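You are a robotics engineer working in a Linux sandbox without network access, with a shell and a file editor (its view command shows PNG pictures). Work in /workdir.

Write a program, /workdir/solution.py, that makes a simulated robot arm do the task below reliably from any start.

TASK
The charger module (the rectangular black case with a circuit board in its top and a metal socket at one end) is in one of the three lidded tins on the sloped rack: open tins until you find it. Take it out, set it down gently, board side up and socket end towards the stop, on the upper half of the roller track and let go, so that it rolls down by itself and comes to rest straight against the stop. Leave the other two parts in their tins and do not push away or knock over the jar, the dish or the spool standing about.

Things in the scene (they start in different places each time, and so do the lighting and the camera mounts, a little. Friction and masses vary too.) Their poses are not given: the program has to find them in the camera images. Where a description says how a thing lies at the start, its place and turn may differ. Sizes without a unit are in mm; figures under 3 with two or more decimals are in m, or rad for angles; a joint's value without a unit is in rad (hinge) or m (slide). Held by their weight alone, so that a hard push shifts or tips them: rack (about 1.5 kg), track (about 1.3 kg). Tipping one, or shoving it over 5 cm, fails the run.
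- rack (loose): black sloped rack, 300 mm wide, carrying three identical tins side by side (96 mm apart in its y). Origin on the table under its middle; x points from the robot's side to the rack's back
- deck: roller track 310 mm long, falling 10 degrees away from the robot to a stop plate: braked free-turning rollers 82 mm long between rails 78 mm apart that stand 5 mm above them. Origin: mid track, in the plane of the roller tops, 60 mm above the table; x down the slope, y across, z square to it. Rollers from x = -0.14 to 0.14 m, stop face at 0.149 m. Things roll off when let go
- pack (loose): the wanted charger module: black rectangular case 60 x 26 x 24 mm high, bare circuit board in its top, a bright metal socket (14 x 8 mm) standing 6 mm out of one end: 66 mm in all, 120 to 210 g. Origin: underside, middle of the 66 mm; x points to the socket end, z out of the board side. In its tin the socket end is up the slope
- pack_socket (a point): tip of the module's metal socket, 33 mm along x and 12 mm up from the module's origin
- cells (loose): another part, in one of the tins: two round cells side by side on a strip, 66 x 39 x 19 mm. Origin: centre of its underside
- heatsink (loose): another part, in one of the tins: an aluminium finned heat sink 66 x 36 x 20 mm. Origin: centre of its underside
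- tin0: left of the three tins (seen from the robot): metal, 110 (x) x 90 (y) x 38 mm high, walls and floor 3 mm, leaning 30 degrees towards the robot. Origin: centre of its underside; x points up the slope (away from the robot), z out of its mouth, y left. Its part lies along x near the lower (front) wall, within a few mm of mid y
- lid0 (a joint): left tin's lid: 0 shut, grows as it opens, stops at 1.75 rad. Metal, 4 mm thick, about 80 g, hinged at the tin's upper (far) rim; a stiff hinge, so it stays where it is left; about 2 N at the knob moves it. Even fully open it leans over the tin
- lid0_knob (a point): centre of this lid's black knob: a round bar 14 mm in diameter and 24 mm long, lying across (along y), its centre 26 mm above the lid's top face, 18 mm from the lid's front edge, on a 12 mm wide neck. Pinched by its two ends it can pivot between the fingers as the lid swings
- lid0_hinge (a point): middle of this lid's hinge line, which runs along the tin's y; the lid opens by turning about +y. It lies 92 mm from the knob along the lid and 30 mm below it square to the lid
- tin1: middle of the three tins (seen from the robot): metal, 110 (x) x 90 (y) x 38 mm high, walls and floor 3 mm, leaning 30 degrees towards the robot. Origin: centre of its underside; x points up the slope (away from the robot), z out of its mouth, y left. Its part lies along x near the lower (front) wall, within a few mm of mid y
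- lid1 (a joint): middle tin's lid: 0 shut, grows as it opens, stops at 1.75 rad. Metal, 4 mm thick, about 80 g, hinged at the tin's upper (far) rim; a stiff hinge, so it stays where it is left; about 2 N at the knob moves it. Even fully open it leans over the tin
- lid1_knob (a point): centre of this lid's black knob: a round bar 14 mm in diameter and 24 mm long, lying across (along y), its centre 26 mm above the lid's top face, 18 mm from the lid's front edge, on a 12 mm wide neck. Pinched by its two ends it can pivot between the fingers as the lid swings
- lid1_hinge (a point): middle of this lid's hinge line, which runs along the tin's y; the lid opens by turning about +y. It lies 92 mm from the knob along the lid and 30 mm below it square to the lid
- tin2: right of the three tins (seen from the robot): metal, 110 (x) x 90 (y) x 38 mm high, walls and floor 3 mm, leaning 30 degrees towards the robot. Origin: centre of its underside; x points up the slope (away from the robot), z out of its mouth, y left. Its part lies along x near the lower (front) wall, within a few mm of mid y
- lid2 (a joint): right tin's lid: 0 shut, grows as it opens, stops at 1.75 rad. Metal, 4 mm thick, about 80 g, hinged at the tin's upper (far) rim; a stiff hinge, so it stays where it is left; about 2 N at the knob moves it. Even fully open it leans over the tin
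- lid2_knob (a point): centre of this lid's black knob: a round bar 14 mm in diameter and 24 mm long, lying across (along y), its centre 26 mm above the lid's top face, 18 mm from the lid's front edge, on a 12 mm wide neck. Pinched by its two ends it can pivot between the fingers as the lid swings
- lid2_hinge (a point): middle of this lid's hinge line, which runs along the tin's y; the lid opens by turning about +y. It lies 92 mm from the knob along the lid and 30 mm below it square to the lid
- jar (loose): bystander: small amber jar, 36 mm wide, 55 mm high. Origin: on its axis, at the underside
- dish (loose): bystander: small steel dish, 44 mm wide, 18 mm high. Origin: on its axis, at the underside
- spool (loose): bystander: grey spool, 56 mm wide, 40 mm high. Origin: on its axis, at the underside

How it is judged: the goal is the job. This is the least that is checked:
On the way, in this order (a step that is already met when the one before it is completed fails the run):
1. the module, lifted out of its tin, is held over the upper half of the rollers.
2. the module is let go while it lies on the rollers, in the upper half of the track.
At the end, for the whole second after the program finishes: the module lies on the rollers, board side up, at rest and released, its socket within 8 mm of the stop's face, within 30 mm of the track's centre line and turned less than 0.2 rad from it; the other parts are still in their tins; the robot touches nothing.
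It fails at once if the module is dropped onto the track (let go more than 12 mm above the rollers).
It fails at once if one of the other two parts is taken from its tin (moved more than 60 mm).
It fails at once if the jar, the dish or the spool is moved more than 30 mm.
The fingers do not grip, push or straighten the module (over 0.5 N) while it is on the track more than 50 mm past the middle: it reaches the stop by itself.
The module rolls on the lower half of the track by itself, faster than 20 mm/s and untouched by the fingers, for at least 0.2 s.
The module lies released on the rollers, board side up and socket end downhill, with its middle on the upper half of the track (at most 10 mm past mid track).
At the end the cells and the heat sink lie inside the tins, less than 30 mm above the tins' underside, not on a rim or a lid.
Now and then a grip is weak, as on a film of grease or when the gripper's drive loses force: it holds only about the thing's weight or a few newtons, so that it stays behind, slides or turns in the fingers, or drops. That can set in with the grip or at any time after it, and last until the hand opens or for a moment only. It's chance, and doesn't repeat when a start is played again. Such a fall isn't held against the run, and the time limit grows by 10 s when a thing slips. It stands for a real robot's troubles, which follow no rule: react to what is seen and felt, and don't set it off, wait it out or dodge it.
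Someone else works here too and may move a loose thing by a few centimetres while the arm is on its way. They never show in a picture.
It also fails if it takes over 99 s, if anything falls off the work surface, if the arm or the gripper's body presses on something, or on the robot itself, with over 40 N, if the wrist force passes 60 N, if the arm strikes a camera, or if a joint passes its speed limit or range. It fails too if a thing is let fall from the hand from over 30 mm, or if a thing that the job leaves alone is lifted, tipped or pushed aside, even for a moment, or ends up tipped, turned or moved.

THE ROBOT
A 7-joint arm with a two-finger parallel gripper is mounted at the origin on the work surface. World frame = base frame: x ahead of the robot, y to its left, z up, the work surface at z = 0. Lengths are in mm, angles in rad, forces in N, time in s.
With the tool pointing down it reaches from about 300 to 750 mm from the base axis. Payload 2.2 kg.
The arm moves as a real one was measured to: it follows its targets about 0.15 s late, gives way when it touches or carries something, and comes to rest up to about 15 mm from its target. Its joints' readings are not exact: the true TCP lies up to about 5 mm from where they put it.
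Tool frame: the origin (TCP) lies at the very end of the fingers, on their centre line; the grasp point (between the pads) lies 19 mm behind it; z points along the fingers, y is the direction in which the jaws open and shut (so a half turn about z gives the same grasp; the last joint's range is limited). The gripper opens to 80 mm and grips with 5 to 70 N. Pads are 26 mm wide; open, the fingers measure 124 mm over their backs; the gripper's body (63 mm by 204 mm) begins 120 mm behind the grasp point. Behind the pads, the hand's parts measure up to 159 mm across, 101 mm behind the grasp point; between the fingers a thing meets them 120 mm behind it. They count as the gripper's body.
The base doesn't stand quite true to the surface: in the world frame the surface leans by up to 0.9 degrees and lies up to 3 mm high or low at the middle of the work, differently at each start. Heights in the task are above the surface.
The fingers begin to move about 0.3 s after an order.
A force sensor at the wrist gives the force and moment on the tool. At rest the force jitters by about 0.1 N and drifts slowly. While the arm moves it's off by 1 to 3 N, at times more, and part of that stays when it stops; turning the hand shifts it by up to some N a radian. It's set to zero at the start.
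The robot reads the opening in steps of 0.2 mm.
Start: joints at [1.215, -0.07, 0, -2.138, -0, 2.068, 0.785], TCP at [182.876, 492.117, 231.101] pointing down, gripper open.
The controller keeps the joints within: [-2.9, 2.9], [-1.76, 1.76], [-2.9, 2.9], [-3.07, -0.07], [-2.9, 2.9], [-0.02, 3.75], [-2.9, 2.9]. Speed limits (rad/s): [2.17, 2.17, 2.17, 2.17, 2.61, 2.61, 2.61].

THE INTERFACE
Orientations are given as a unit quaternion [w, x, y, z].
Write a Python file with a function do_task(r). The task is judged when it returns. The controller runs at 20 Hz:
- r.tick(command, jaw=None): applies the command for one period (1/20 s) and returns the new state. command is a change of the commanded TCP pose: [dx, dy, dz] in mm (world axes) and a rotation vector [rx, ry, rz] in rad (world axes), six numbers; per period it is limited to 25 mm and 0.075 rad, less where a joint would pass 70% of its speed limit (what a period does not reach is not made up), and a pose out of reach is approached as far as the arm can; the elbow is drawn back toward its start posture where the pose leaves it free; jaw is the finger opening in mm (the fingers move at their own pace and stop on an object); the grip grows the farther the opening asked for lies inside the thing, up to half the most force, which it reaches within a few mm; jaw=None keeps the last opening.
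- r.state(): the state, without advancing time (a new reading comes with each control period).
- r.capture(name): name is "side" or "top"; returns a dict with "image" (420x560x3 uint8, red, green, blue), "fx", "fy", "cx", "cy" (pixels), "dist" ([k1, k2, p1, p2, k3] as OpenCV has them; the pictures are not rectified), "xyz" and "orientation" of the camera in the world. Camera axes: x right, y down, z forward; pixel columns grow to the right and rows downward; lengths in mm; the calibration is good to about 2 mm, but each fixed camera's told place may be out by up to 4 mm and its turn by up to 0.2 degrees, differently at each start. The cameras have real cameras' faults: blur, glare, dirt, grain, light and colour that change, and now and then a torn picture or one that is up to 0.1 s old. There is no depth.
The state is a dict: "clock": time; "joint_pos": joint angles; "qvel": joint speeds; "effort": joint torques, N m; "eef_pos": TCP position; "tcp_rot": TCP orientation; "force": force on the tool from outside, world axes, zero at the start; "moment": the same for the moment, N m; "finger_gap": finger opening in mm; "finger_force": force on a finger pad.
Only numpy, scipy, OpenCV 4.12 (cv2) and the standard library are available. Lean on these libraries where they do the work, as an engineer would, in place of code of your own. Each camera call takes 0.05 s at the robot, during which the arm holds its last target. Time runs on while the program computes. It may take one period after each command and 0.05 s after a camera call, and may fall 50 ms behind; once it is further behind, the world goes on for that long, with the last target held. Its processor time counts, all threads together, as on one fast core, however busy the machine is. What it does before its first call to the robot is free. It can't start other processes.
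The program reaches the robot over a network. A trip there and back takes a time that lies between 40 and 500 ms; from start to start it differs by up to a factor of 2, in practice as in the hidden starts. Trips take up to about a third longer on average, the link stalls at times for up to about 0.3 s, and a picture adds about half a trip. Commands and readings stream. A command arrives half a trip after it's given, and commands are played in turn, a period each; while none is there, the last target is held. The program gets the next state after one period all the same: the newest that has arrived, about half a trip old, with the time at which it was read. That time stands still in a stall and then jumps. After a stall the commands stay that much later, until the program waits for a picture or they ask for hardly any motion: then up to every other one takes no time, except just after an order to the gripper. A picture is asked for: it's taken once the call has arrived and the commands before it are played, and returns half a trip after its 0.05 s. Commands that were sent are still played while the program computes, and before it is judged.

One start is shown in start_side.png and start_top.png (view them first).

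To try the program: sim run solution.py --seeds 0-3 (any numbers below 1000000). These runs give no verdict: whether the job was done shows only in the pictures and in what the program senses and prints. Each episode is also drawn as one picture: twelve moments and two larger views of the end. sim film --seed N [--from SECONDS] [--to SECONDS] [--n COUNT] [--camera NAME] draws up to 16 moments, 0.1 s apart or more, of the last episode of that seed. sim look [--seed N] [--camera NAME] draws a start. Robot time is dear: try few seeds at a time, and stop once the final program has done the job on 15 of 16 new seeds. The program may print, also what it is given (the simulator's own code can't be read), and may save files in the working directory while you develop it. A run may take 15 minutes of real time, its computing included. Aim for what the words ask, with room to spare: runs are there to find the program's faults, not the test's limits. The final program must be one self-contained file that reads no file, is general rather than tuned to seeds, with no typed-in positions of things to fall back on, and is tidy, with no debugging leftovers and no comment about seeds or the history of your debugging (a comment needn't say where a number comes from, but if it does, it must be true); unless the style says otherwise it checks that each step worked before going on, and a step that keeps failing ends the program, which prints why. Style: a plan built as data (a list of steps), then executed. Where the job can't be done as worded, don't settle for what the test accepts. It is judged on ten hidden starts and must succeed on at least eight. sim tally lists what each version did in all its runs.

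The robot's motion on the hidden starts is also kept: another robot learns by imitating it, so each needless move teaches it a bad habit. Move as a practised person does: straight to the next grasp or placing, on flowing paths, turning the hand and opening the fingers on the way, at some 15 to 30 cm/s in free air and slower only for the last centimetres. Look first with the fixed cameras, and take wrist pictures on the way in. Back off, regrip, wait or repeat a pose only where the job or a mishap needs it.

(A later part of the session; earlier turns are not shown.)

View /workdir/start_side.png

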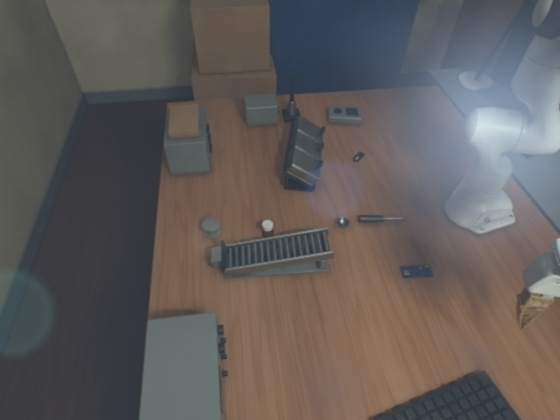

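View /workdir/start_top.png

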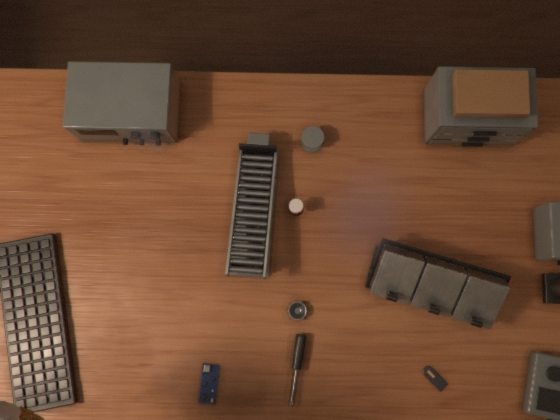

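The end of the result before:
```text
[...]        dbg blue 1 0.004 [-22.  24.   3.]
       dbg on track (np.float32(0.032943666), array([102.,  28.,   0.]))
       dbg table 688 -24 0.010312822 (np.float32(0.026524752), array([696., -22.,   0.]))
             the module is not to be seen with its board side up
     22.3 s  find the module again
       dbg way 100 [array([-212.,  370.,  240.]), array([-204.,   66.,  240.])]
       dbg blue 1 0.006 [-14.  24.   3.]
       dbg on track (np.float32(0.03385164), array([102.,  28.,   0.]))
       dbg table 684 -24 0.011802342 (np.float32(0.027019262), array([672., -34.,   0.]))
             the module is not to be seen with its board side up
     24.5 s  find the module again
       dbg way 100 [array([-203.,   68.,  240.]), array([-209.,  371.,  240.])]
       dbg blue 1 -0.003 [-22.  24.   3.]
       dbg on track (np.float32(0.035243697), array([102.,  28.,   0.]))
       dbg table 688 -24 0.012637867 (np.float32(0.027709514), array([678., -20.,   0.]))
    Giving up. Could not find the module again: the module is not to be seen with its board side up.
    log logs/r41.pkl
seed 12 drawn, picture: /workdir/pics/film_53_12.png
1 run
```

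```bash
cd /workdir; cat p1_vision.py p2_arm.py p3_job.py | grep -v '"   dbg' > solution.py; awk 'length>120{print FILENAME": "FNR": "length}' solution.py; wc -l solution.py; sed -n '/^# -* the arm/,$p' solution.py | head -c 29000
```

```bash
cd /workdir; sed -n '/    def grasp/,$p' solution.py
```

```text
solution.py: 362: 122
solution.py: 455: 124
solution.py: 749: 122
solution.py: 799: 124
solution.py: 1016: 123
1114 solution.py
# ---------------------------------------------------------------- the arm

PERIOD = 0.05
FAST, BRISK = 260.0, 140.0                # mm/s
TURN_SPEED = 1.0                          # rad/s
TWIST_RANGE = (-1.95, 3.52)               # what the last joint's range allows
STEP_LIMITS = 0.6 * PERIOD * np.array([2.17] * 4 + [2.61] * 3)

# The arm's servo, modelled in SI units as springs and dampers at the joints and at the flange.
JOINT_SPRING = np.array([40, 30, 50, 25, 35, 25, 10.0])
JOINT_DAMPER = np.array([4.4, 6.6, 5.5, 5.5, 3.3, 2.2, 1.1])
JOINT_INERTIA = np.array([0.4, 0.8, 0.4, 0.2, 0.12, 0.12, 0.11])
JOINT_FRICTION = np.array([1.1, 1.0, 0.8, 0.75, 0.8, 0.8, 0.3])
FLANGE_SPRING = np.repeat([530, 6.3], 3)
FLANGE_DAMPER = np.repeat([31, 1.2], 3)
FLANGE_INERTIA = np.repeat([4.5, 0.0], 3)
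TO_METRES = np.repeat([1e-3, 1], 3)

ERROR_TO_PUSH, ERROR_TO_TRIM, ERROR_TO_FRICTION = 0.3, 0.04, 0.3    # feedback gains, per period
TRIM_LIMITS = np.repeat([15, 0.06], 3)


def difference(a, b):
    """The shift and the rotation vector that lead from frame b to frame a."""
    return np.r_[a.p - b.p, Rotation.from_matrix(a.R @ b.R.T).as_rotvec()]


def displaced(frame, change):
    return Frame(frame.p + change[:3], Rotation.from_rotvec(change[3:]).as_matrix() @ frame.R)


def jacobian(links, point):
    axes = np.array([link.R[:, 2] for link in links])
    return np.vstack([np.cross(axes, point - np.array([link.p for link in links])).T / 1000, axes.T])


def bearing(v):
    return np.arctan2(v[1], v[0])


def twist(pose):
    """The turn of a pose's x from straight outwards, counted the way the last joint can make it."""
    middle = np.mean(TWIST_RANGE)
    return (bearing(pose.R[:, 0]) - bearing(pose.p) - middle + np.pi) % (2 * np.pi) + middle - np.pi


def between(start, end, shares):
    """Poses along the straight way from start to end, turning the way round that the last joint can."""
    yaw = twist(end) + bearing(end.p) - twist(start) - bearing(start.p)
    tilts = Slerp([0, 1], Rotation.from_matrix([start.R, turn(Z, -yaw) @ end.R]))(shares)
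    turns = (Rotation.from_rotvec(np.outer(shares, yaw * Z)) * tilts).as_matrix()
    return [Frame(start.p + share * (end.p - start.p), R) for share, R in zip(shares, turns)]


def flowing_path(start, legs):
    """Poses, one per period, along straight legs (goal, speed) with the corners and ends rounded."""
    poses, times = [start], [0.0]
    for goal, speed in legs:
        for pose in between(poses[-1], goal, [0.5, 1]):
            change = difference(pose, poses[-1])
            times.append(times[-1] + max(np.linalg.norm(change[:3]) / speed, np.linalg.norm(change[3:]) / TURN_SPEED, 1e-3))
            poses.append(pose)
    window = np.hanning(12)[1:-1]
    clock = np.arange(1 - len(window), times[-1] / PERIOD + len(window)) * PERIOD
    clock = np.clip(clock, 0, times[-1])
    points = np.transpose([np.interp(clock, times, c) for c in np.transpose([pose.p for pose in poses])])
    turns = Slerp(times, Rotation.from_matrix([pose.R for pose in poses]))(clock)
    spans = [slice(k, k + len(window)) for k in range(1, len(clock) - len(window) + 1)]
    return [Frame(np.average(points[span], 0, window), turns[span].mean(window).as_matrix()) for span in spans]


class OffPath(Exception):
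    """The arm is far from where it was sent, so no further move is safe."""


class Arm:
    """Follows paths closely by leading the soft servo and by trimming away what error remains."""

    def __init__(self, robot):
        self.robot = robot
        self.state = robot.state()
        self.goal = self.command = self.tcp
        self.recent = deque([self.goal] * 10, maxlen=10)
        self.trail = deque([self.goal.p], maxlen=40)
        self.velocity, self.trim, self.push = np.zeros((3, 6))
        self.sliding = np.zeros(7)    # the way each joint's friction acts, from -1 to 1
        self.fresh = True             # whether the last state was a new reading

    @property
    def tcp(self):
        return Frame(self.state["eef_pos"], from_quaternion(self.state["tcp_rot"]))

    @property
    def gap(self):
        return self.state["finger_gap"]

    @property
    def grip(self):
        return self.state["finger_force"]

    @property
    def force(self):
        return np.asarray(self.state["force"])

    def step(self, goal, ahead=None, jaw=None, trim=True):
        """Spend one period on reaching goal, with the pose ahead due after it."""
        velocity = difference(ahead or goal, goal) * TO_METRES / PERIOD
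        links = link_frames(self.state["joint_pos"])
        at_tcp, at_flange = jacobian(links, self.tcp.p), jacobian(links, links[-1]((0, 0, 107)))
        to_joints = np.linalg.pinv(at_tcp)

        def matrix(joints, flange):
            return np.diag(joints) + at_flange.T @ (flange[:, None] * at_flange)

        error = self.off_path() if trim and self.fresh else np.zeros(6)
        speeds = to_joints @ (velocity + self.velocity) / 2
        wanted = to_joints @ (velocity * PERIOD + ERROR_TO_FRICTION * error * TO_METRES)
        self.sliding = np.clip(self.sliding + np.clip(wanted / 0.002, -0.7, 0.7), -1, 1)
        torque = (matrix(JOINT_DAMPER, FLANGE_DAMPER) @ speeds + JOINT_FRICTION * self.sliding
                  + matrix(JOINT_INERTIA, FLANGE_INERTIA) @ to_joints @ (velocity - self.velocity) / PERIOD)
        lead = at_tcp @ np.linalg.solve(matrix(JOINT_SPRING, FLANGE_SPRING), torque) / TO_METRES
        self.trim = np.clip(self.trim + ERROR_TO_TRIM * error, -TRIM_LIMITS, TRIM_LIMITS)
        if self.fresh:
            self.push = ERROR_TO_PUSH * error

        change = difference(displaced(goal, lead + self.trim + self.push), self.command)
        change /= max(1, np.linalg.norm(change[:3]) / 24, np.linalg.norm(change[3:]) / 0.07,
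                      np.abs(to_joints @ (change * TO_METRES) / STEP_LIMITS).max())
        self.command, self.goal, self.velocity = displaced(self.command, change), goal, velocity
        self.recent.append(goal)
        clock = self.state["clock"]
        self.state = self.robot.tick(change, jaw)
        self.fresh = self.state["clock"] > clock
        self.trail.append(goal.p)
        if np.linalg.norm(np.array(self.trail) - self.state["eef_pos"], axis=1).min() > 55:
            raise OffPath("the arm does not follow its path")

    def off_path(self):
        """The error from the nearest of the recent goals, since the link's delay is not known."""
        points = np.array([goal.p for goal in self.recent])
        legs = np.diff(points, axis=0)
        share = np.clip(((self.tcp.p - points[:-1]) * legs).sum(1) / ((legs ** 2).sum(1) + 1e-9), 0, 1)
        i = np.linalg.norm(points[:-1] + share[:, None] * legs - self.tcp.p, axis=1).argmin()
        nearest = displaced(self.recent[i], share[i] * difference(self.recent[i + 1], self.recent[i]))
        return difference(nearest, self.tcp)

    def move(self, *legs, jaw=None, last_jaw=None, stop=None, halt=True, trim=True):
        """Follow the legs. If stop() comes true, return False, having halted the arm or else let it run out.

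        last_jaw is ordered just early enough for the fingers to start as the arm arrives.
        """
        path = flowing_path(self.goal, legs)
        for k, (goal, ahead) in enumerate(zip(path, path[1:] + [None])):
            self.step(goal, ahead, last_jaw if last_jaw and k >= len(path) - 2 else jaw, trim)
            if stop and stop():
                if halt:
                    self.trim[:3] += self.off_path()[:3]    # keeps the command from jumping sideways
                    self.sliding[:] = 0
                    self.stay()
                return False
        return True

    def stay(self):
        """Make the place where the arm is its goal."""
        self.goal = Frame(self.tcp.p, self.goal.R)
        self.recent.extend([self.goal] * self.recent.maxlen)
        self.velocity = np.zeros(6)

    def wait(self, seconds, until=None, jaw=None, trim=False):
        """Hold the goal until a condition comes true; return whether it did in time."""
        for k in range(round(seconds / PERIOD)):
            if until and until() and (k or jaw is None):
                return True
            self.step(self.goal, None, jaw, trim)
        return False

    def open(self, jaw, clear=30):
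        """Open the fingers and wait until their gap is clear; return whether it came to be."""
        return self.wait(1.5, until=lambda: self.gap > clear, jaw=jaw)

    def bump_guard(self):
        """A test that comes true when the open fingers run into something."""
        before = self.force
        return lambda: self.grip > 2.5 or np.linalg.norm(self.force - before) > 8

    def look(self, camera):
        shot = self.robot.capture(camera)
        self.state = self.robot.state()
        return View(shot, arm_boxes(self.state), camera)


# ---------------------------------------------------------------- what is known of the scene

class Failed(Exception):
    """A step did not work. The plan goes on at the step named by resume_at, or else tries it again."""

    def __init__(self, reason, resume_at=None):
        super().__init__(reason)
        self.resume_at = resume_at


class Thing:
    """The rack or the track. Each camera has its own small error, so each has its own fit."""

    SIDE_SHARE = np.array([0.45, 0.2, 0.2])    # the side camera tells x as well as the top one, y less well
    GOOD_FIT = 0.3

    def __init__(self, name, model, top, side):
        fit = search_table(top, model)
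        if fit.score < self.GOOD_FIT:
            raise Failed(f"the {name} is not to be seen")
        self.model, self.place = model, fit.place
        other = search_near(side, model, fit.place)
        agree = other.score > self.GOOD_FIT and np.abs((other.place - fit.place) / PLACE_UNIT).max() < 15
        self.side_offset = other.place - fit.place if agree else np.zeros(3)
        self.correction = self.SIDE_SHARE * self.side_offset

    @property
    def frame(self):
        """Where the arm is to find the thing."""
        return on_table(self.place + self.correction)

    def place_in(self, view):
        return self.place + (self.side_offset if view.name == "side" else 0)

    def boxes(self):
        return [box.placed(on_table(self.place)) for box in self.model.boxes]

    def follow(self, view):
        """Find the thing again, in case it was moved. Return how far it was, or None if it is hidden."""
        expected = self.place_in(view)
        fit = refine(view, self.model, expected, steps=(1.5, 0.7, 0.3))
        other = search_near(view, self.model, expected)
        if other.score > fit.score + 0.06 and other.edges >= 40:
            fit = other
        if fit.score < self.GOOD_FIT or fit.edges < 40:
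            return None
        self.place = self.place + fit.place - expected
        return np.abs((fit.place - expected) / PLACE_UNIT).max()


# ---------------------------------------------------------------- the job

KNOB_TILT, LOOK_TILT = np.radians([10, 20])    # of the wrist towards the robot
LID_OPEN, LID_OPEN_ENOUGH = 1.70, 1.45
KNOB_JAW, KNOB_PINCH = 54.0, 22.3      # a light pinch lets the knob pivot without dragging the rack
MODULE_JAW, MODULE_GRIP, RELEASE_JAW = 40.0, 12.0, 46.0
TIP_HEIGHT = 8.0                       # of the fingertips above the module's underside
TIN_FLOOR = Frame(3 * Z)
CASE_IN_TIN = -22.0                    # x of the middle of the case, lying against the tin's front wall
CASE_AT_STOP = 113.0                   # x of the middle of the case, lying against the track's stop
SURELY_BLUE, FAINTLY_BLUE = 0.18, 0.07  # levels of blue_evidence
BOARD_CONTRAST = 0.09                  # the least for a board seen on the table or the track

OPEN_FIRST = "open the first tin"
FIND_AGAIN = "find the module again"
WATCH = "see the module rest at the stop"


def hand(frame, tilt):
    """The hand pointing down into a frame, its jaws along the frame's y, its wrist tilted to -x."""
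    return frame.R @ turn(Y, -tilt) @ np.diag([1.0, -1.0, -1.0])


def backed(pose, distance):
    return pose.moved(-distance * pose.R[:, 2])


def reach_margin(pose):
    """How far the wrist is from where the elbow is quite folded or quite straight."""
    x, y, z = pose.local(np.array([0, 0, 333]))    # the shoulder
    stretch = np.hypot(np.hypot(x, y) - 88, z + 312)
    return min(stretch - 205, 715 - stretch)


class Job:
    """The actions that the plan's steps call, and what they have learnt so far."""

    def __init__(self, robot):
        self.arm = Arm(robot)
        self.rack = self.track = None
        self.first_view = self.view = None    # the first and the latest picture from the top
        self.order = ()                       # the tins, in the order in which they are opened
        self.lids = [0.0, 0.0, 0.0]
        self.parts = {}                       # tin looked into: (blue evidence, its part's frame on the rack)
        self.tin = None                       # the tin chosen to take the module from
        self.module = None                    # the frame at the middle of the underside of its case
        self.in_tin = True                    # False once the module has fallen on the table
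        self.confirmed = False                # whether the fingers have felt the module's width
        self.held = None                      # the hand's pose in the module's frame
        self.place_x = None                   # where along the track the module is set down

    # -- looking

    def survey(self, first_try):
        top, side = self.arm.look("top"), self.arm.look("side")
        self.first_view = top
        self.rack = Thing("rack", rack_model(self.lids), top, side)
        side.in_the_way += self.rack.boxes()
        self.track = Thing("track", track_model(), top, side)
        # Starting at the far end leaves no open lid between the module and the track.
        self.order = (2, 1, 0) if self.rack.frame.local(self.track.frame.p)[1] > 0 else (0, 1, 2)

    def look_at_rack(self):
        for _ in range(3):
            self.view = self.arm.look("top")
            if self.rack.follow(self.view) is not None:
                return
        raise Failed("the rack cannot be made out")

    def look_pose(self, i):
        """In front of tin i, out of the top camera's way and in line with the part."""
        return Frame(self.rack.frame((-95, TIN_Y[i], 168)), hand(self.rack.frame, LOOK_TILT))

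    def part_in_tin(self, i, xs, ys, yaws):
        """The blue evidence of the part in tin i in the latest picture, and its frame on the rack."""
        rack = on_table(self.rack.place)
        tin = rack @ tin_frame(i)
        lids = [box.placed(rack) for k, angle in enumerate(self.lids) if angle
                for box in lid_model(k, angle - 0.04).boxes]
        board = find_board(self.view, tin @ TIN_FLOOR, xs, ys, yaws, lids)
        if board is None:
            raise Failed("the inside of the tin cannot be seen")
        black = np.median(self.view.colours(tin(grid([60], np.arange(-40, 41, 2), [0]))[None])[0], 0)
        return blue_evidence(board, black), rack.inverse() @ board.frame

    def look_inside(self, n, first_try):
        i = self.order[n]
        if not first_try:
            self.look_at_rack()
        self.parts[i] = self.part_in_tin(i, [CASE_IN_TIN], np.arange(-10, 10.1), [0])
        if self.parts[i][0] > SURELY_BLUE:
            self.choose_tin(i)

    def choose_tin(self, i):
        self.tin, self.module = i, self.rack.frame @ self.parts[i][1]
        self.track.follow(self.view)

    def choose_likeliest(self, first_try):
        i = max(self.parts, key=lambda k: self.parts[k][0])
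        if self.parts[i][0] < FAINTLY_BLUE:
            raise Failed("no tin shows the module's board")
        self.choose_tin(i)

    # -- the lids

    def set_lid(self, i, angle):
        self.lids[i] = angle
        self.rack.model = rack_model(self.lids)

    def read_lid(self, i, low, high, *views):
        """Take the angle of lid i, between two bounds, that fits the views best."""
        def score(angle):
            places = [self.rack.place_in(view) for view in views]
            return sum(Match(view, lid_model(i, angle), place).fine(place[None])[0] for view, place in zip(views, places))

        self.set_lid(i, max(np.clip(np.arange(low, high, 0.035), 0, 1.75), key=score))

    def knob_pose(self, i, angle):
        frame = self.rack.frame
        return backed(Frame((frame @ lid_frame(i, angle))(KNOB), hand(frame, KNOB_TILT)), -12)

    def over_lid(self, i):
        """Two poses that lead from above the knob of lid i over its edge to the front."""
        frame = self.rack.frame
        knob, edge = lid_frame(i, self.lids[i])([KNOB, (-110, 0, 4)])
        height = max(edge[2], knob[2]) + 31
        return (Frame(frame((knob[0] - 8, TIN_Y[i], height)), hand(frame, KNOB_TILT)),
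                Frame(frame((min(edge[0] - 42, knob[0] - 8), TIN_Y[i], height)), hand(frame, np.radians(14))))

    def pinch_knob(self, i, look_first):
        arm = self.arm

        def above_knob():
            return backed(self.knob_pose(i, self.lids[i]), 45)

        way = [(above_knob(), FAST)]
        if self.lids[i] and self.rack.frame.local(arm.goal.p)[0] < -85:
            way = [(pose, FAST) for pose in reversed(self.over_lid(i))]
        elif look_first:
            arm.move(*way, jaw=KNOB_JAW)
            self.look_at_rack()
            if self.lids[i]:
                self.read_lid(i, self.lids[i] - 0.35, self.lids[i] + 0.35, self.view, arm.look("side"))
            way = [(above_knob(), BRISK)] if np.linalg.norm(above_knob().p - arm.goal.p) > 6 else []
        pose = self.knob_pose(i, self.lids[i])
        if arm.move(*way, (pose, 90), jaw=KNOB_JAW, last_jaw=KNOB_PINCH, stop=arm.bump_guard()):
            arm.wait(0.25, trim=True)
            arm.wait(1.5, until=lambda: arm.gap < 24.5)
            arm.wait(0.15)
            if arm.gap < 26 and arm.wait(0.3, until=lambda: arm.grip > 0.3):
                return
        arm.open(KNOB_JAW)
        arm.move((backed(pose, 45), BRISK))
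        raise Failed("the fingers did not get hold of the knob")

    def centre_on(self, pinched, i, angle, limit):
        """A pinched knob centres the hand, which tells the arm's and the cameras' error across the rack."""
        across = self.rack.frame.R[:, 1]
        error = (pinched - self.knob_pose(i, angle).p) @ across
        if abs(error) < limit:
            self.rack.correction[:2] += error * across[:2]

    def swing_lid(self, i):
        """Carry the pinched knob round the hinge and let go, noting where it was last felt; return if it stayed in hand."""
        arm = self.arm
        arm.stay()
        angles = np.linspace(self.lids[i], LID_OPEN, 60)
        offset = arm.goal.p - self.knob_pose(i, angles[0]).p
        arc = [self.knob_pose(i, angle).moved(offset) for angle in angles]
        felt = deque([True] * 4, maxlen=4)

        def lost():
            felt.append(arm.grip > 0.3)
            if felt[-1]:
                self.lids[i] = angles[np.argmin([np.linalg.norm(pose.p - arm.tcp.p) for pose in arc])]
            return not any(felt)

        kept = arm.move(*[(pose, 125) for pose in arc[4::5]], last_jaw=RELEASE_JAW, stop=lost, trim=False)
        if kept:
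            arm.wait(1.0, until=lambda: lost() or arm.gap > 23.5)
        arm.open(RELEASE_JAW, clear=27)
        self.set_lid(i, self.lids[i])
        return kept

    def open_tin(self, n, first_try):
        i = self.order[n]
        self.pinch_knob(i, look_first=n == 0 or not first_try)
        pinched, angle = self.arm.tcp.p, self.lids[i]
        self.centre_on(pinched, i, angle, limit=15)
        kept = self.swing_lid(i)
        above, front = self.over_lid(i)
        self.arm.move((above, BRISK), (front, FAST), (self.look_pose(i), FAST))
        self.look_at_rack()
        self.centre_on(pinched, i, angle, limit=5)    # the pinch itself may have nudged the rack
        felt = self.lids[i]
        if kept:
            self.read_lid(i, felt - 0.25, felt + 0.06, self.view)
        else:    # the knob stayed behind by up to the size of a pad
            self.read_lid(i, felt - 0.25, felt - 0.04, self.view, self.arm.look("side"))
        if self.lids[i] < LID_OPEN_ENOUGH:
            raise Failed("the knob slipped out of the fingers")

    # -- planning the hand's way

    def on_track(self, height=0.0):
        """The hand's pose when the module it holds is at a height above its spot on the rollers."""
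        return self.track.frame @ DECK @ Frame((self.place_x, 0, height)) @ self.held

    def clearance(self, poses, fingers=True):
        """The least distance, over some poses, between the rack and the hand with or without its load."""
        boxes = hand_boxes(Frame(), MODULE_JAW)
        boxes = boxes + [Box(self.held.inverse(), (-30, -13, 0), (36, 13, 24))] if fingers else boxes[1:]
        points = self.rack.frame(self.rack.model.points.reshape(-1, 3))
        local = np.array([pose.local(points) for pose in poses])
        return min(box.distance(local).min() for box in boxes)

    def choose_hold(self):
        """Choose the hand's lean on the module, and the spot on the track, that leave the arm most room."""
        def room(lean, x):
            self.held, self.place_x = Frame(TIP_HEIGHT * Z, hand(Frame(), lean)), x
            grasp, down, up = self.module @ self.held, self.on_track(), self.on_track(50)
            reach = min(map(reach_margin, (backed(grasp, 80), down, up)))
            clear = min(self.clearance([grasp], fingers=False), self.clearance([down, up]))
            return min(reach, 30) + 2 * min(clear, 25) - 10 * abs(lean + 0.14) - 0.03 * abs(x + 85)

        leans = (-0.24, -0.14, -0.05, 0.04) if self.in_tin else (-0.3, -0.14, 0.0, 0.17, 0.35)
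        room(*max(itertools.product(leans, (-105, -85, -60, -40)), key=lambda choice: room(*choice)))

    def route(self, start, end):
        """Legs of the shortest way from start to end that keeps clear of the rack, passing in front of it."""
        frame = self.rack.frame
        a, b = frame.local(start.p), frame.local(end.p)
        ways = []
        corners = ((0.8, 0.6), (0.8, 0.3), (1.0, 0.5))    # shares of the way along the rack and of the turn
        turned = {share: between(start, end, [share])[0].R for _, share in corners}
        for x, z, (along, share) in itertools.product((a[0], -85, -115), (130, 160, 250), corners):
            first = Frame(frame((min(x, a[0]), a[1], max(z, a[2]))), start.R)
            corner = Frame(frame((min(x, b[0]), a[1] + along * (b[1] - a[1]), max(z, b[2]))), turned[share])
            ways += [[first, end], [first, corner, end]]
        ways.sort(key=lambda way: sum(np.linalg.norm(q.p - p.p) for p, q in itertools.pairwise([start] + way)))
        most_room, best = -np.inf, None
        for way in ways:
            poses = [pose for p, q in itertools.pairwise(way) for pose in between(p, q, np.linspace(0, 1, 12))]
            room = min(self.clearance(poses), min(map(reach_margin, way)) + 10)
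            if room > most_room + 3:
                most_room, best = room, way
            if room > 22:
                break
        return [(pose, FAST) for pose in best]

    # -- the module

    def holding(self):
        return 19 < self.arm.gap < 29 and self.arm.grip > 0.1

    def lose_module(self, reason):
        self.module = None
        return Failed(reason, FIND_AGAIN)

    def squeeze(self, trim):
        """Close the fingers; return whether they came to press firmly on something."""
        arm = self.arm
        arm.wait(0.2, jaw=MODULE_GRIP, trim=trim)
        arm.wait(1.5, until=lambda: arm.gap < 17 or arm.grip > 20)
        arm.wait(0.3, until=lambda: arm.gap < 29)
        return arm.grip > 15

    def grasp(self, first_try):
        arm, module = self.arm, self.module
        self.choose_hold()
        pose = module @ self.held
        if self.in_tin:    # share the room between the module and the tin's walls
            tin = self.rack.frame @ tin_frame(self.tin)
            pose = pose.moved(-np.clip(0.4 * tin.local(module.p)[1], -3, 3) * tin.R[:, 1])
        above = pose.moved(52 * module.R[:, 2])
        if not self.in_tin:
            way = self.route(arm.goal, backed(pose, 110))
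        elif np.linalg.norm(self.look_pose(self.tin).p - arm.goal.p) > 60:
            way = self.route(arm.goal, self.look_pose(self.tin))
        else:
            way = []
        arrived = arm.move(*way, (above, 180), (pose, 70), jaw=MODULE_JAW, last_jaw=MODULE_GRIP, stop=arm.bump_guard())
        wrong_part = False
        if arrived or np.linalg.norm(arm.tcp.p - pose.p) < 10:
            if not self.squeeze(trim=arrived) and self.holding():
                print("         the grip feels weak: taking hold afresh")
                arm.open(MODULE_JAW)
                self.squeeze(trim=False)
            if self.holding():
                self.confirmed = True
                self.held = Frame(module.local(arm.tcp.p)[2] * Z, self.held.R)
                return
            wrong_part = arm.gap > 29 and not self.confirmed
        arm.open(MODULE_JAW + 4, clear=MODULE_JAW + 1)
        if wrong_part:
            arm.move((above, BRISK), (self.look_pose(self.tin), FAST))
            self.parts[self.tin], self.tin = (-np.inf, None), None
            raise Failed("the part is too wide to be the module", OPEN_FIRST)
        raise self.lose_module("the fingers did not get round the module")

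    def carry(self, first_try):
        arm = self.arm
        arm.stay()
        lifted = arm.goal.moved(self.module.R @ ((8, 0, 50) if self.in_tin else (0, 0, 70)))
        legs = [(lifted, 110)] + self.route(lifted, self.on_track(40))
        if not arm.move(*legs, stop=lambda: not self.holding(), halt=False):
            raise self.lose_module("the module slipped out of the fingers")

    def set_down(self, first_try):
        arm = self.arm
        if not first_try:
            arm.move((self.on_track(40), BRISK), jaw=MODULE_GRIP)
        side = arm.look("side")    # the arm hides the track from the top
        side.in_the_way += self.rack.boxes()
        moved = self.track.follow(side)
        way = [(self.on_track(35), BRISK)] if moved and moved > 6 else []
        up, free = self.track.frame.R @ DECK.R[:, 2], arm.force

        def pressing(least):
            return lambda: (arm.force - free) @ up > least or not self.holding()

        def height():
            return (arm.tcp.p - self.on_track().p) @ up

        arm.move(*way, (self.on_track(14), 90), (self.on_track(-18), 23), stop=pressing(3.5))
        arm.wait(0.05)
        if self.holding() and height() > 10:
            # It has slid or turned in the fingers: a lighter grip lets the rollers lay it flat.
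            arm.wait(0.35, jaw=arm.gap + 1.4)
            arm.move((self.on_track(-6), 25), stop=lambda: pressing(10)() or (pressing(3.5)() and height() < 4))
        if not self.holding():
            raise self.lose_module("the module slipped out of the fingers")
        if height() > 10 or not pressing(0.8)():
            raise Failed("the module does not lie on the rollers")

    def let_go(self, first_try):
        arm = self.arm
        if not arm.open(RELEASE_JAW, clear=31):
            raise Failed("the fingers do not open")
        self.leave_track()

    def leave_track(self):
        rise = self.arm.goal.moved(45 * Z)
        away = Frame(self.track.frame((self.place_x - 85, 0, rise.p[2] + 45)), hand(self.track.frame, 0.1))
        self.arm.move((rise, BRISK), *self.route(rise, away))

    def module_on_track(self, view):
        """The module's (x, y, yaw) on the rollers, or None if it is not seen there."""
        deck = on_table(self.track.place) @ DECK
        board = find_board(view, deck, np.arange(-120, 126, 3), np.arange(-28, 29, 2), np.linspace(-0.4, 0.4, 11),
                           grey=self.grey(view))
        if board is None or board.contrast < BOARD_CONTRAST:
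            return None
        seen = deck.inverse() @ board.frame
        return seen.p[0], seen.p[1], bearing(seen.R[:, 0])

    def grey(self, view):
        """The blueness of bare metal in a view."""
        return float(np.median(blueness(view.colours(on_table(self.track.place)(self.track.model.spots)[None]))))

    def watch(self, first_try):
        last = None
        for _ in range(12):
            view = self.arm.look("top")
            seen = self.module_on_track(view)
            if seen and last and abs(seen[0] - last[0]) < 4 and seen[0] > CASE_AT_STOP - 9:
                print(f"         it rests at x {seen[0]:.0f} mm, y {seen[1]:.0f} mm, turned {seen[2]:.2f} rad")
                if abs(seen[2]) > 0.2:
                    raise Failed("the module lies askew at the stop, where it may not be touched")
                return
            last = seen
        raise Failed("the module is not seen at the stop")

    # -- after a slip

    def find_again(self, first_try):
```

```text
    def grasp(self, first_try):
        arm, module = self.arm, self.module
        self.choose_hold()
        pose = module @ self.held
        if self.in_tin:    # share the room between the module and the tin's walls
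            tin = self.rack.frame @ tin_frame(self.tin)
            pose = pose.moved(-np.clip(0.4 * tin.local(module.p)[1], -3, 3) * tin.R[:, 1])
        above = pose.moved(52 * module.R[:, 2])
        if not self.in_tin:
            way = self.route(arm.goal, backed(pose, 110))
        elif np.linalg.norm(self.look_pose(self.tin).p - arm.goal.p) > 60:
            way = self.route(arm.goal, self.look_pose(self.tin))
        else:
            way = []
        arrived = arm.move(*way, (above, 180), (pose, 70), jaw=MODULE_JAW, last_jaw=MODULE_GRIP, stop=arm.bump_guard())
        wrong_part = False
        if arrived or np.linalg.norm(arm.tcp.p - pose.p) < 10:
            if not self.squeeze(trim=arrived) and self.holding():
                print("         the grip feels weak: taking hold afresh")
                arm.open(MODULE_JAW)
                self.squeeze(trim=False)
            if self.holding():
                self.confirmed = True
                self.held = Frame(module.local(arm.tcp.p)[2] * Z, self.held.R)
                return
            wrong_part = arm.gap > 29 and not self.confirmed
        arm.open(MODULE_JAW + 4, clear=MODULE_JAW + 1)
        if wrong_part:
            arm.move((above, BRISK), (self.look_pose(self.tin), FAST))
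            self.parts[self.tin], self.tin = (-np.inf, None), None
            raise Failed("the part is too wide to be the module", OPEN_FIRST)
        raise self.lose_module("the fingers did not get round the module")

    def carry(self, first_try):
        arm = self.arm
        arm.stay()
        lifted = arm.goal.moved(self.module.R @ ((8, 0, 50) if self.in_tin else (0, 0, 70)))
        legs = [(lifted, 110)] + self.route(lifted, self.on_track(40))
        if not arm.move(*legs, stop=lambda: not self.holding(), halt=False):
            raise self.lose_module("the module slipped out of the fingers")

    def set_down(self, first_try):
        arm = self.arm
        if not first_try:
            arm.move((self.on_track(40), BRISK), jaw=MODULE_GRIP)
        side = arm.look("side")    # the arm hides the track from the top
        side.in_the_way += self.rack.boxes()
        moved = self.track.follow(side)
        way = [(self.on_track(35), BRISK)] if moved and moved > 6 else []
        up, free = self.track.frame.R @ DECK.R[:, 2], arm.force

        def pressing(least):
            return lambda: (arm.force - free) @ up > least or not self.holding()

        def height():
            return (arm.tcp.p - self.on_track().p) @ up

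        arm.move(*way, (self.on_track(14), 90), (self.on_track(-18), 23), stop=pressing(3.5))
        arm.wait(0.05)
        if self.holding() and height() > 10:
            # It has slid or turned in the fingers: a lighter grip lets the rollers lay it flat.
            arm.wait(0.35, jaw=arm.gap + 1.4)
            arm.move((self.on_track(-6), 25), stop=lambda: pressing(10)() or (pressing(3.5)() and height() < 4))
        if not self.holding():
            raise self.lose_module("the module slipped out of the fingers")
        if height() > 10 or not pressing(0.8)():
            raise Failed("the module does not lie on the rollers")

    def let_go(self, first_try):
        arm = self.arm
        if not arm.open(RELEASE_JAW, clear=31):
            raise Failed("the fingers do not open")
        self.leave_track()

    def leave_track(self):
        rise = self.arm.goal.moved(45 * Z)
        away = Frame(self.track.frame((self.place_x - 85, 0, rise.p[2] + 45)), hand(self.track.frame, 0.1))
        self.arm.move((rise, BRISK), *self.route(rise, away))

    def module_on_track(self, view):
        """The module's (x, y, yaw) on the rollers, or None if it is not seen there."""
        deck = on_table(self.track.place) @ DECK
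        board = find_board(view, deck, np.arange(-120, 126, 3), np.arange(-28, 29, 2), np.linspace(-0.4, 0.4, 11),
                           grey=self.grey(view))
        if board is None or board.contrast < BOARD_CONTRAST:
            return None
        seen = deck.inverse() @ board.frame
        return seen.p[0], seen.p[1], bearing(seen.R[:, 0])

    def grey(self, view):
        """The blueness of bare metal in a view."""
        return float(np.median(blueness(view.colours(on_table(self.track.place)(self.track.model.spots)[None]))))

    def watch(self, first_try):
        last = None
        for _ in range(12):
            view = self.arm.look("top")
            seen = self.module_on_track(view)
            if seen and last and abs(seen[0] - last[0]) < 4 and seen[0] > CASE_AT_STOP - 9:
                print(f"         it rests at x {seen[0]:.0f} mm, y {seen[1]:.0f} mm, turned {seen[2]:.2f} rad")
                if abs(seen[2]) > 0.2:
                    raise Failed("the module lies askew at the stop, where it may not be touched")
                return
            last = seen
        raise Failed("the module is not seen at the stop")

    # -- after a slip

    def find_again(self, first_try):
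        """Look for the module in its tin, then, with the arm drawn aside, on the track and on the table."""
        arm, tin = self.arm, self.rack.frame @ tin_frame(self.tin)
        x, y, z = tin.local(arm.goal.p)
        if first_try and self.in_tin and abs(y) < 70:
            arm.move((Frame(tin((x, y, max(z, 60))), arm.goal.R), BRISK), (self.look_pose(self.tin), FAST), jaw=MODULE_JAW)
            self.look_at_rack()
            if self.find_in_tin():
                return
        side = np.sign(arm.goal.p[1]) * (1 if first_try else -1)
        aside = on_table((0, 0, bearing(arm.goal.p) + side * (0.35 if first_try else 0.8)))
        lifted = Frame((*arm.goal.p[:2], max(arm.goal.p[2], 120)), arm.goal.R)
        arm.move((lifted, BRISK), *self.route(lifted, Frame(aside((390, 0, 240)), hand(aside, 0.25))), jaw=MODULE_JAW)
        self.look_at_rack()
        if self.in_tin and self.find_in_tin():
            return
        self.track.follow(self.view)
        if self.module_on_track(self.view):
            raise Failed("it has fallen on the rollers", WATCH)
        self.find_on_table()
        self.in_tin = False

    def find_in_tin(self):
        try:
            evidence, part = self.part_in_tin(self.tin, CASE_IN_TIN + np.arange(0, 13, 4), np.arange(-24, 24.1, 1.5),
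                                              np.linspace(-0.6, 0.6, 17))
        except Failed:
            return False
        if evidence > 0.5 * self.parts[self.tin][0]:
            self.module = self.rack.frame @ part
        return self.module is not None

    def find_on_table(self):
        """Look for a blue patch that was not there at the start, and check that it can be picked up."""
        view, grey = self.view, self.grey(self.view)
        points = grid(np.arange(280, 780, 4), np.arange(-480, 480, 4), [24]).reshape(125, -1, 3)
        boxes = self.rack.boxes() + self.track.boxes()
        now, before = (np.clip(blueness(v.colours(points)) - self.grey(v), 0, 0.25) for v in (view, self.first_view))
        gain = cv2.blur((now - before) * view.sees(points, boxes), (6, 6))
        x, y, _ = points[np.unravel_index(gain.argmax(), gain.shape)]
        near = np.arange(-22, 22.1, 2)
        board = find_board(view, Frame(), x + near, y + near, np.arange(0, np.pi, 0.07), boxes, grey)
        if board is None or min(board.contrast, 1.5 * gain.max()) < BOARD_CONTRAST:
            raise Failed("the module is not to be seen with its board side up")
        frame = socket_forward(view, board.frame)
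        if not TWIST_RANGE[0] < twist(frame) < TWIST_RANGE[1]:
            raise Failed("the module lies turned beyond the wrist's range")

        def clutter(shift):
            spots = grid(shift + np.linspace(-14, 14, 8), (-30, -26, -22, 22, 26, 30), [12])
            return sample(view.edge_field, view.pixels(frame(spots))[None])[..., 2].mean()

        shift = min(range(-18, 19, 6), key=lambda shift: clutter(shift) + 0.004 * abs(shift))
        if clutter(shift) > 0.4:
            raise Failed("the module lies too close to something else to be picked up")
        self.module = (frame @ Frame(shift * X)).moved(self.rack.frame.p - on_table(self.rack.place).p)


# ---------------------------------------------------------------- the plan

Step = namedtuple("Step", "name action needed tries", defaults=(lambda: True, 3))


def make_plan(job):
    def unsearched(n):
        return job.tin is None and job.order[n] not in job.parts

    plan = [Step("find the rack and the track", job.survey)]
    for n, which in enumerate(("first", "second", "third")):
        plan += [Step(f"open the {which} tin", partial(job.open_tin, n), partial(unsearched, n), 4),
                 Step(f"look into the {which} tin", partial(job.look_inside, n), partial(unsearched, n))]
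    return plan + [Step("choose the likeliest tin", job.choose_likeliest, lambda: job.tin is None, 1),
                   Step(FIND_AGAIN, job.find_again, lambda: job.module is None, 3),
                   Step("grasp the module", job.grasp, tries=4),
                   Step("carry the module to the track", job.carry, tries=4),
                   Step("set the module down", job.set_down),
                   Step("let go", job.let_go),
                   Step(WATCH, job.watch, tries=1)]


def do_task(r):
    job = Job(r)
    plan = make_plan(job)
    names = [step.name for step in plan]
    failures = Counter()
    k = 0
    while k < len(plan):
        step = plan[k]
        try:
            if step.needed():
                print(f"{job.arm.state['clock']:5.1f} s  {step.name}")
                step.action(first_try=failures[k] == 0)
            k += 1
        except Failed as failure:
            failures[k] += 1
            if failures[k] >= step.tries:
                print(f"Giving up. Could not {step.name}: {failure}.")
                return
            print(f"         {failure}")
            k = names.index(failure.resume_at or step.name)
        except OffPath as failure:
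            print(f"Giving up. Could not {step.name}: {failure}.")
            return
    print("Done.")
```

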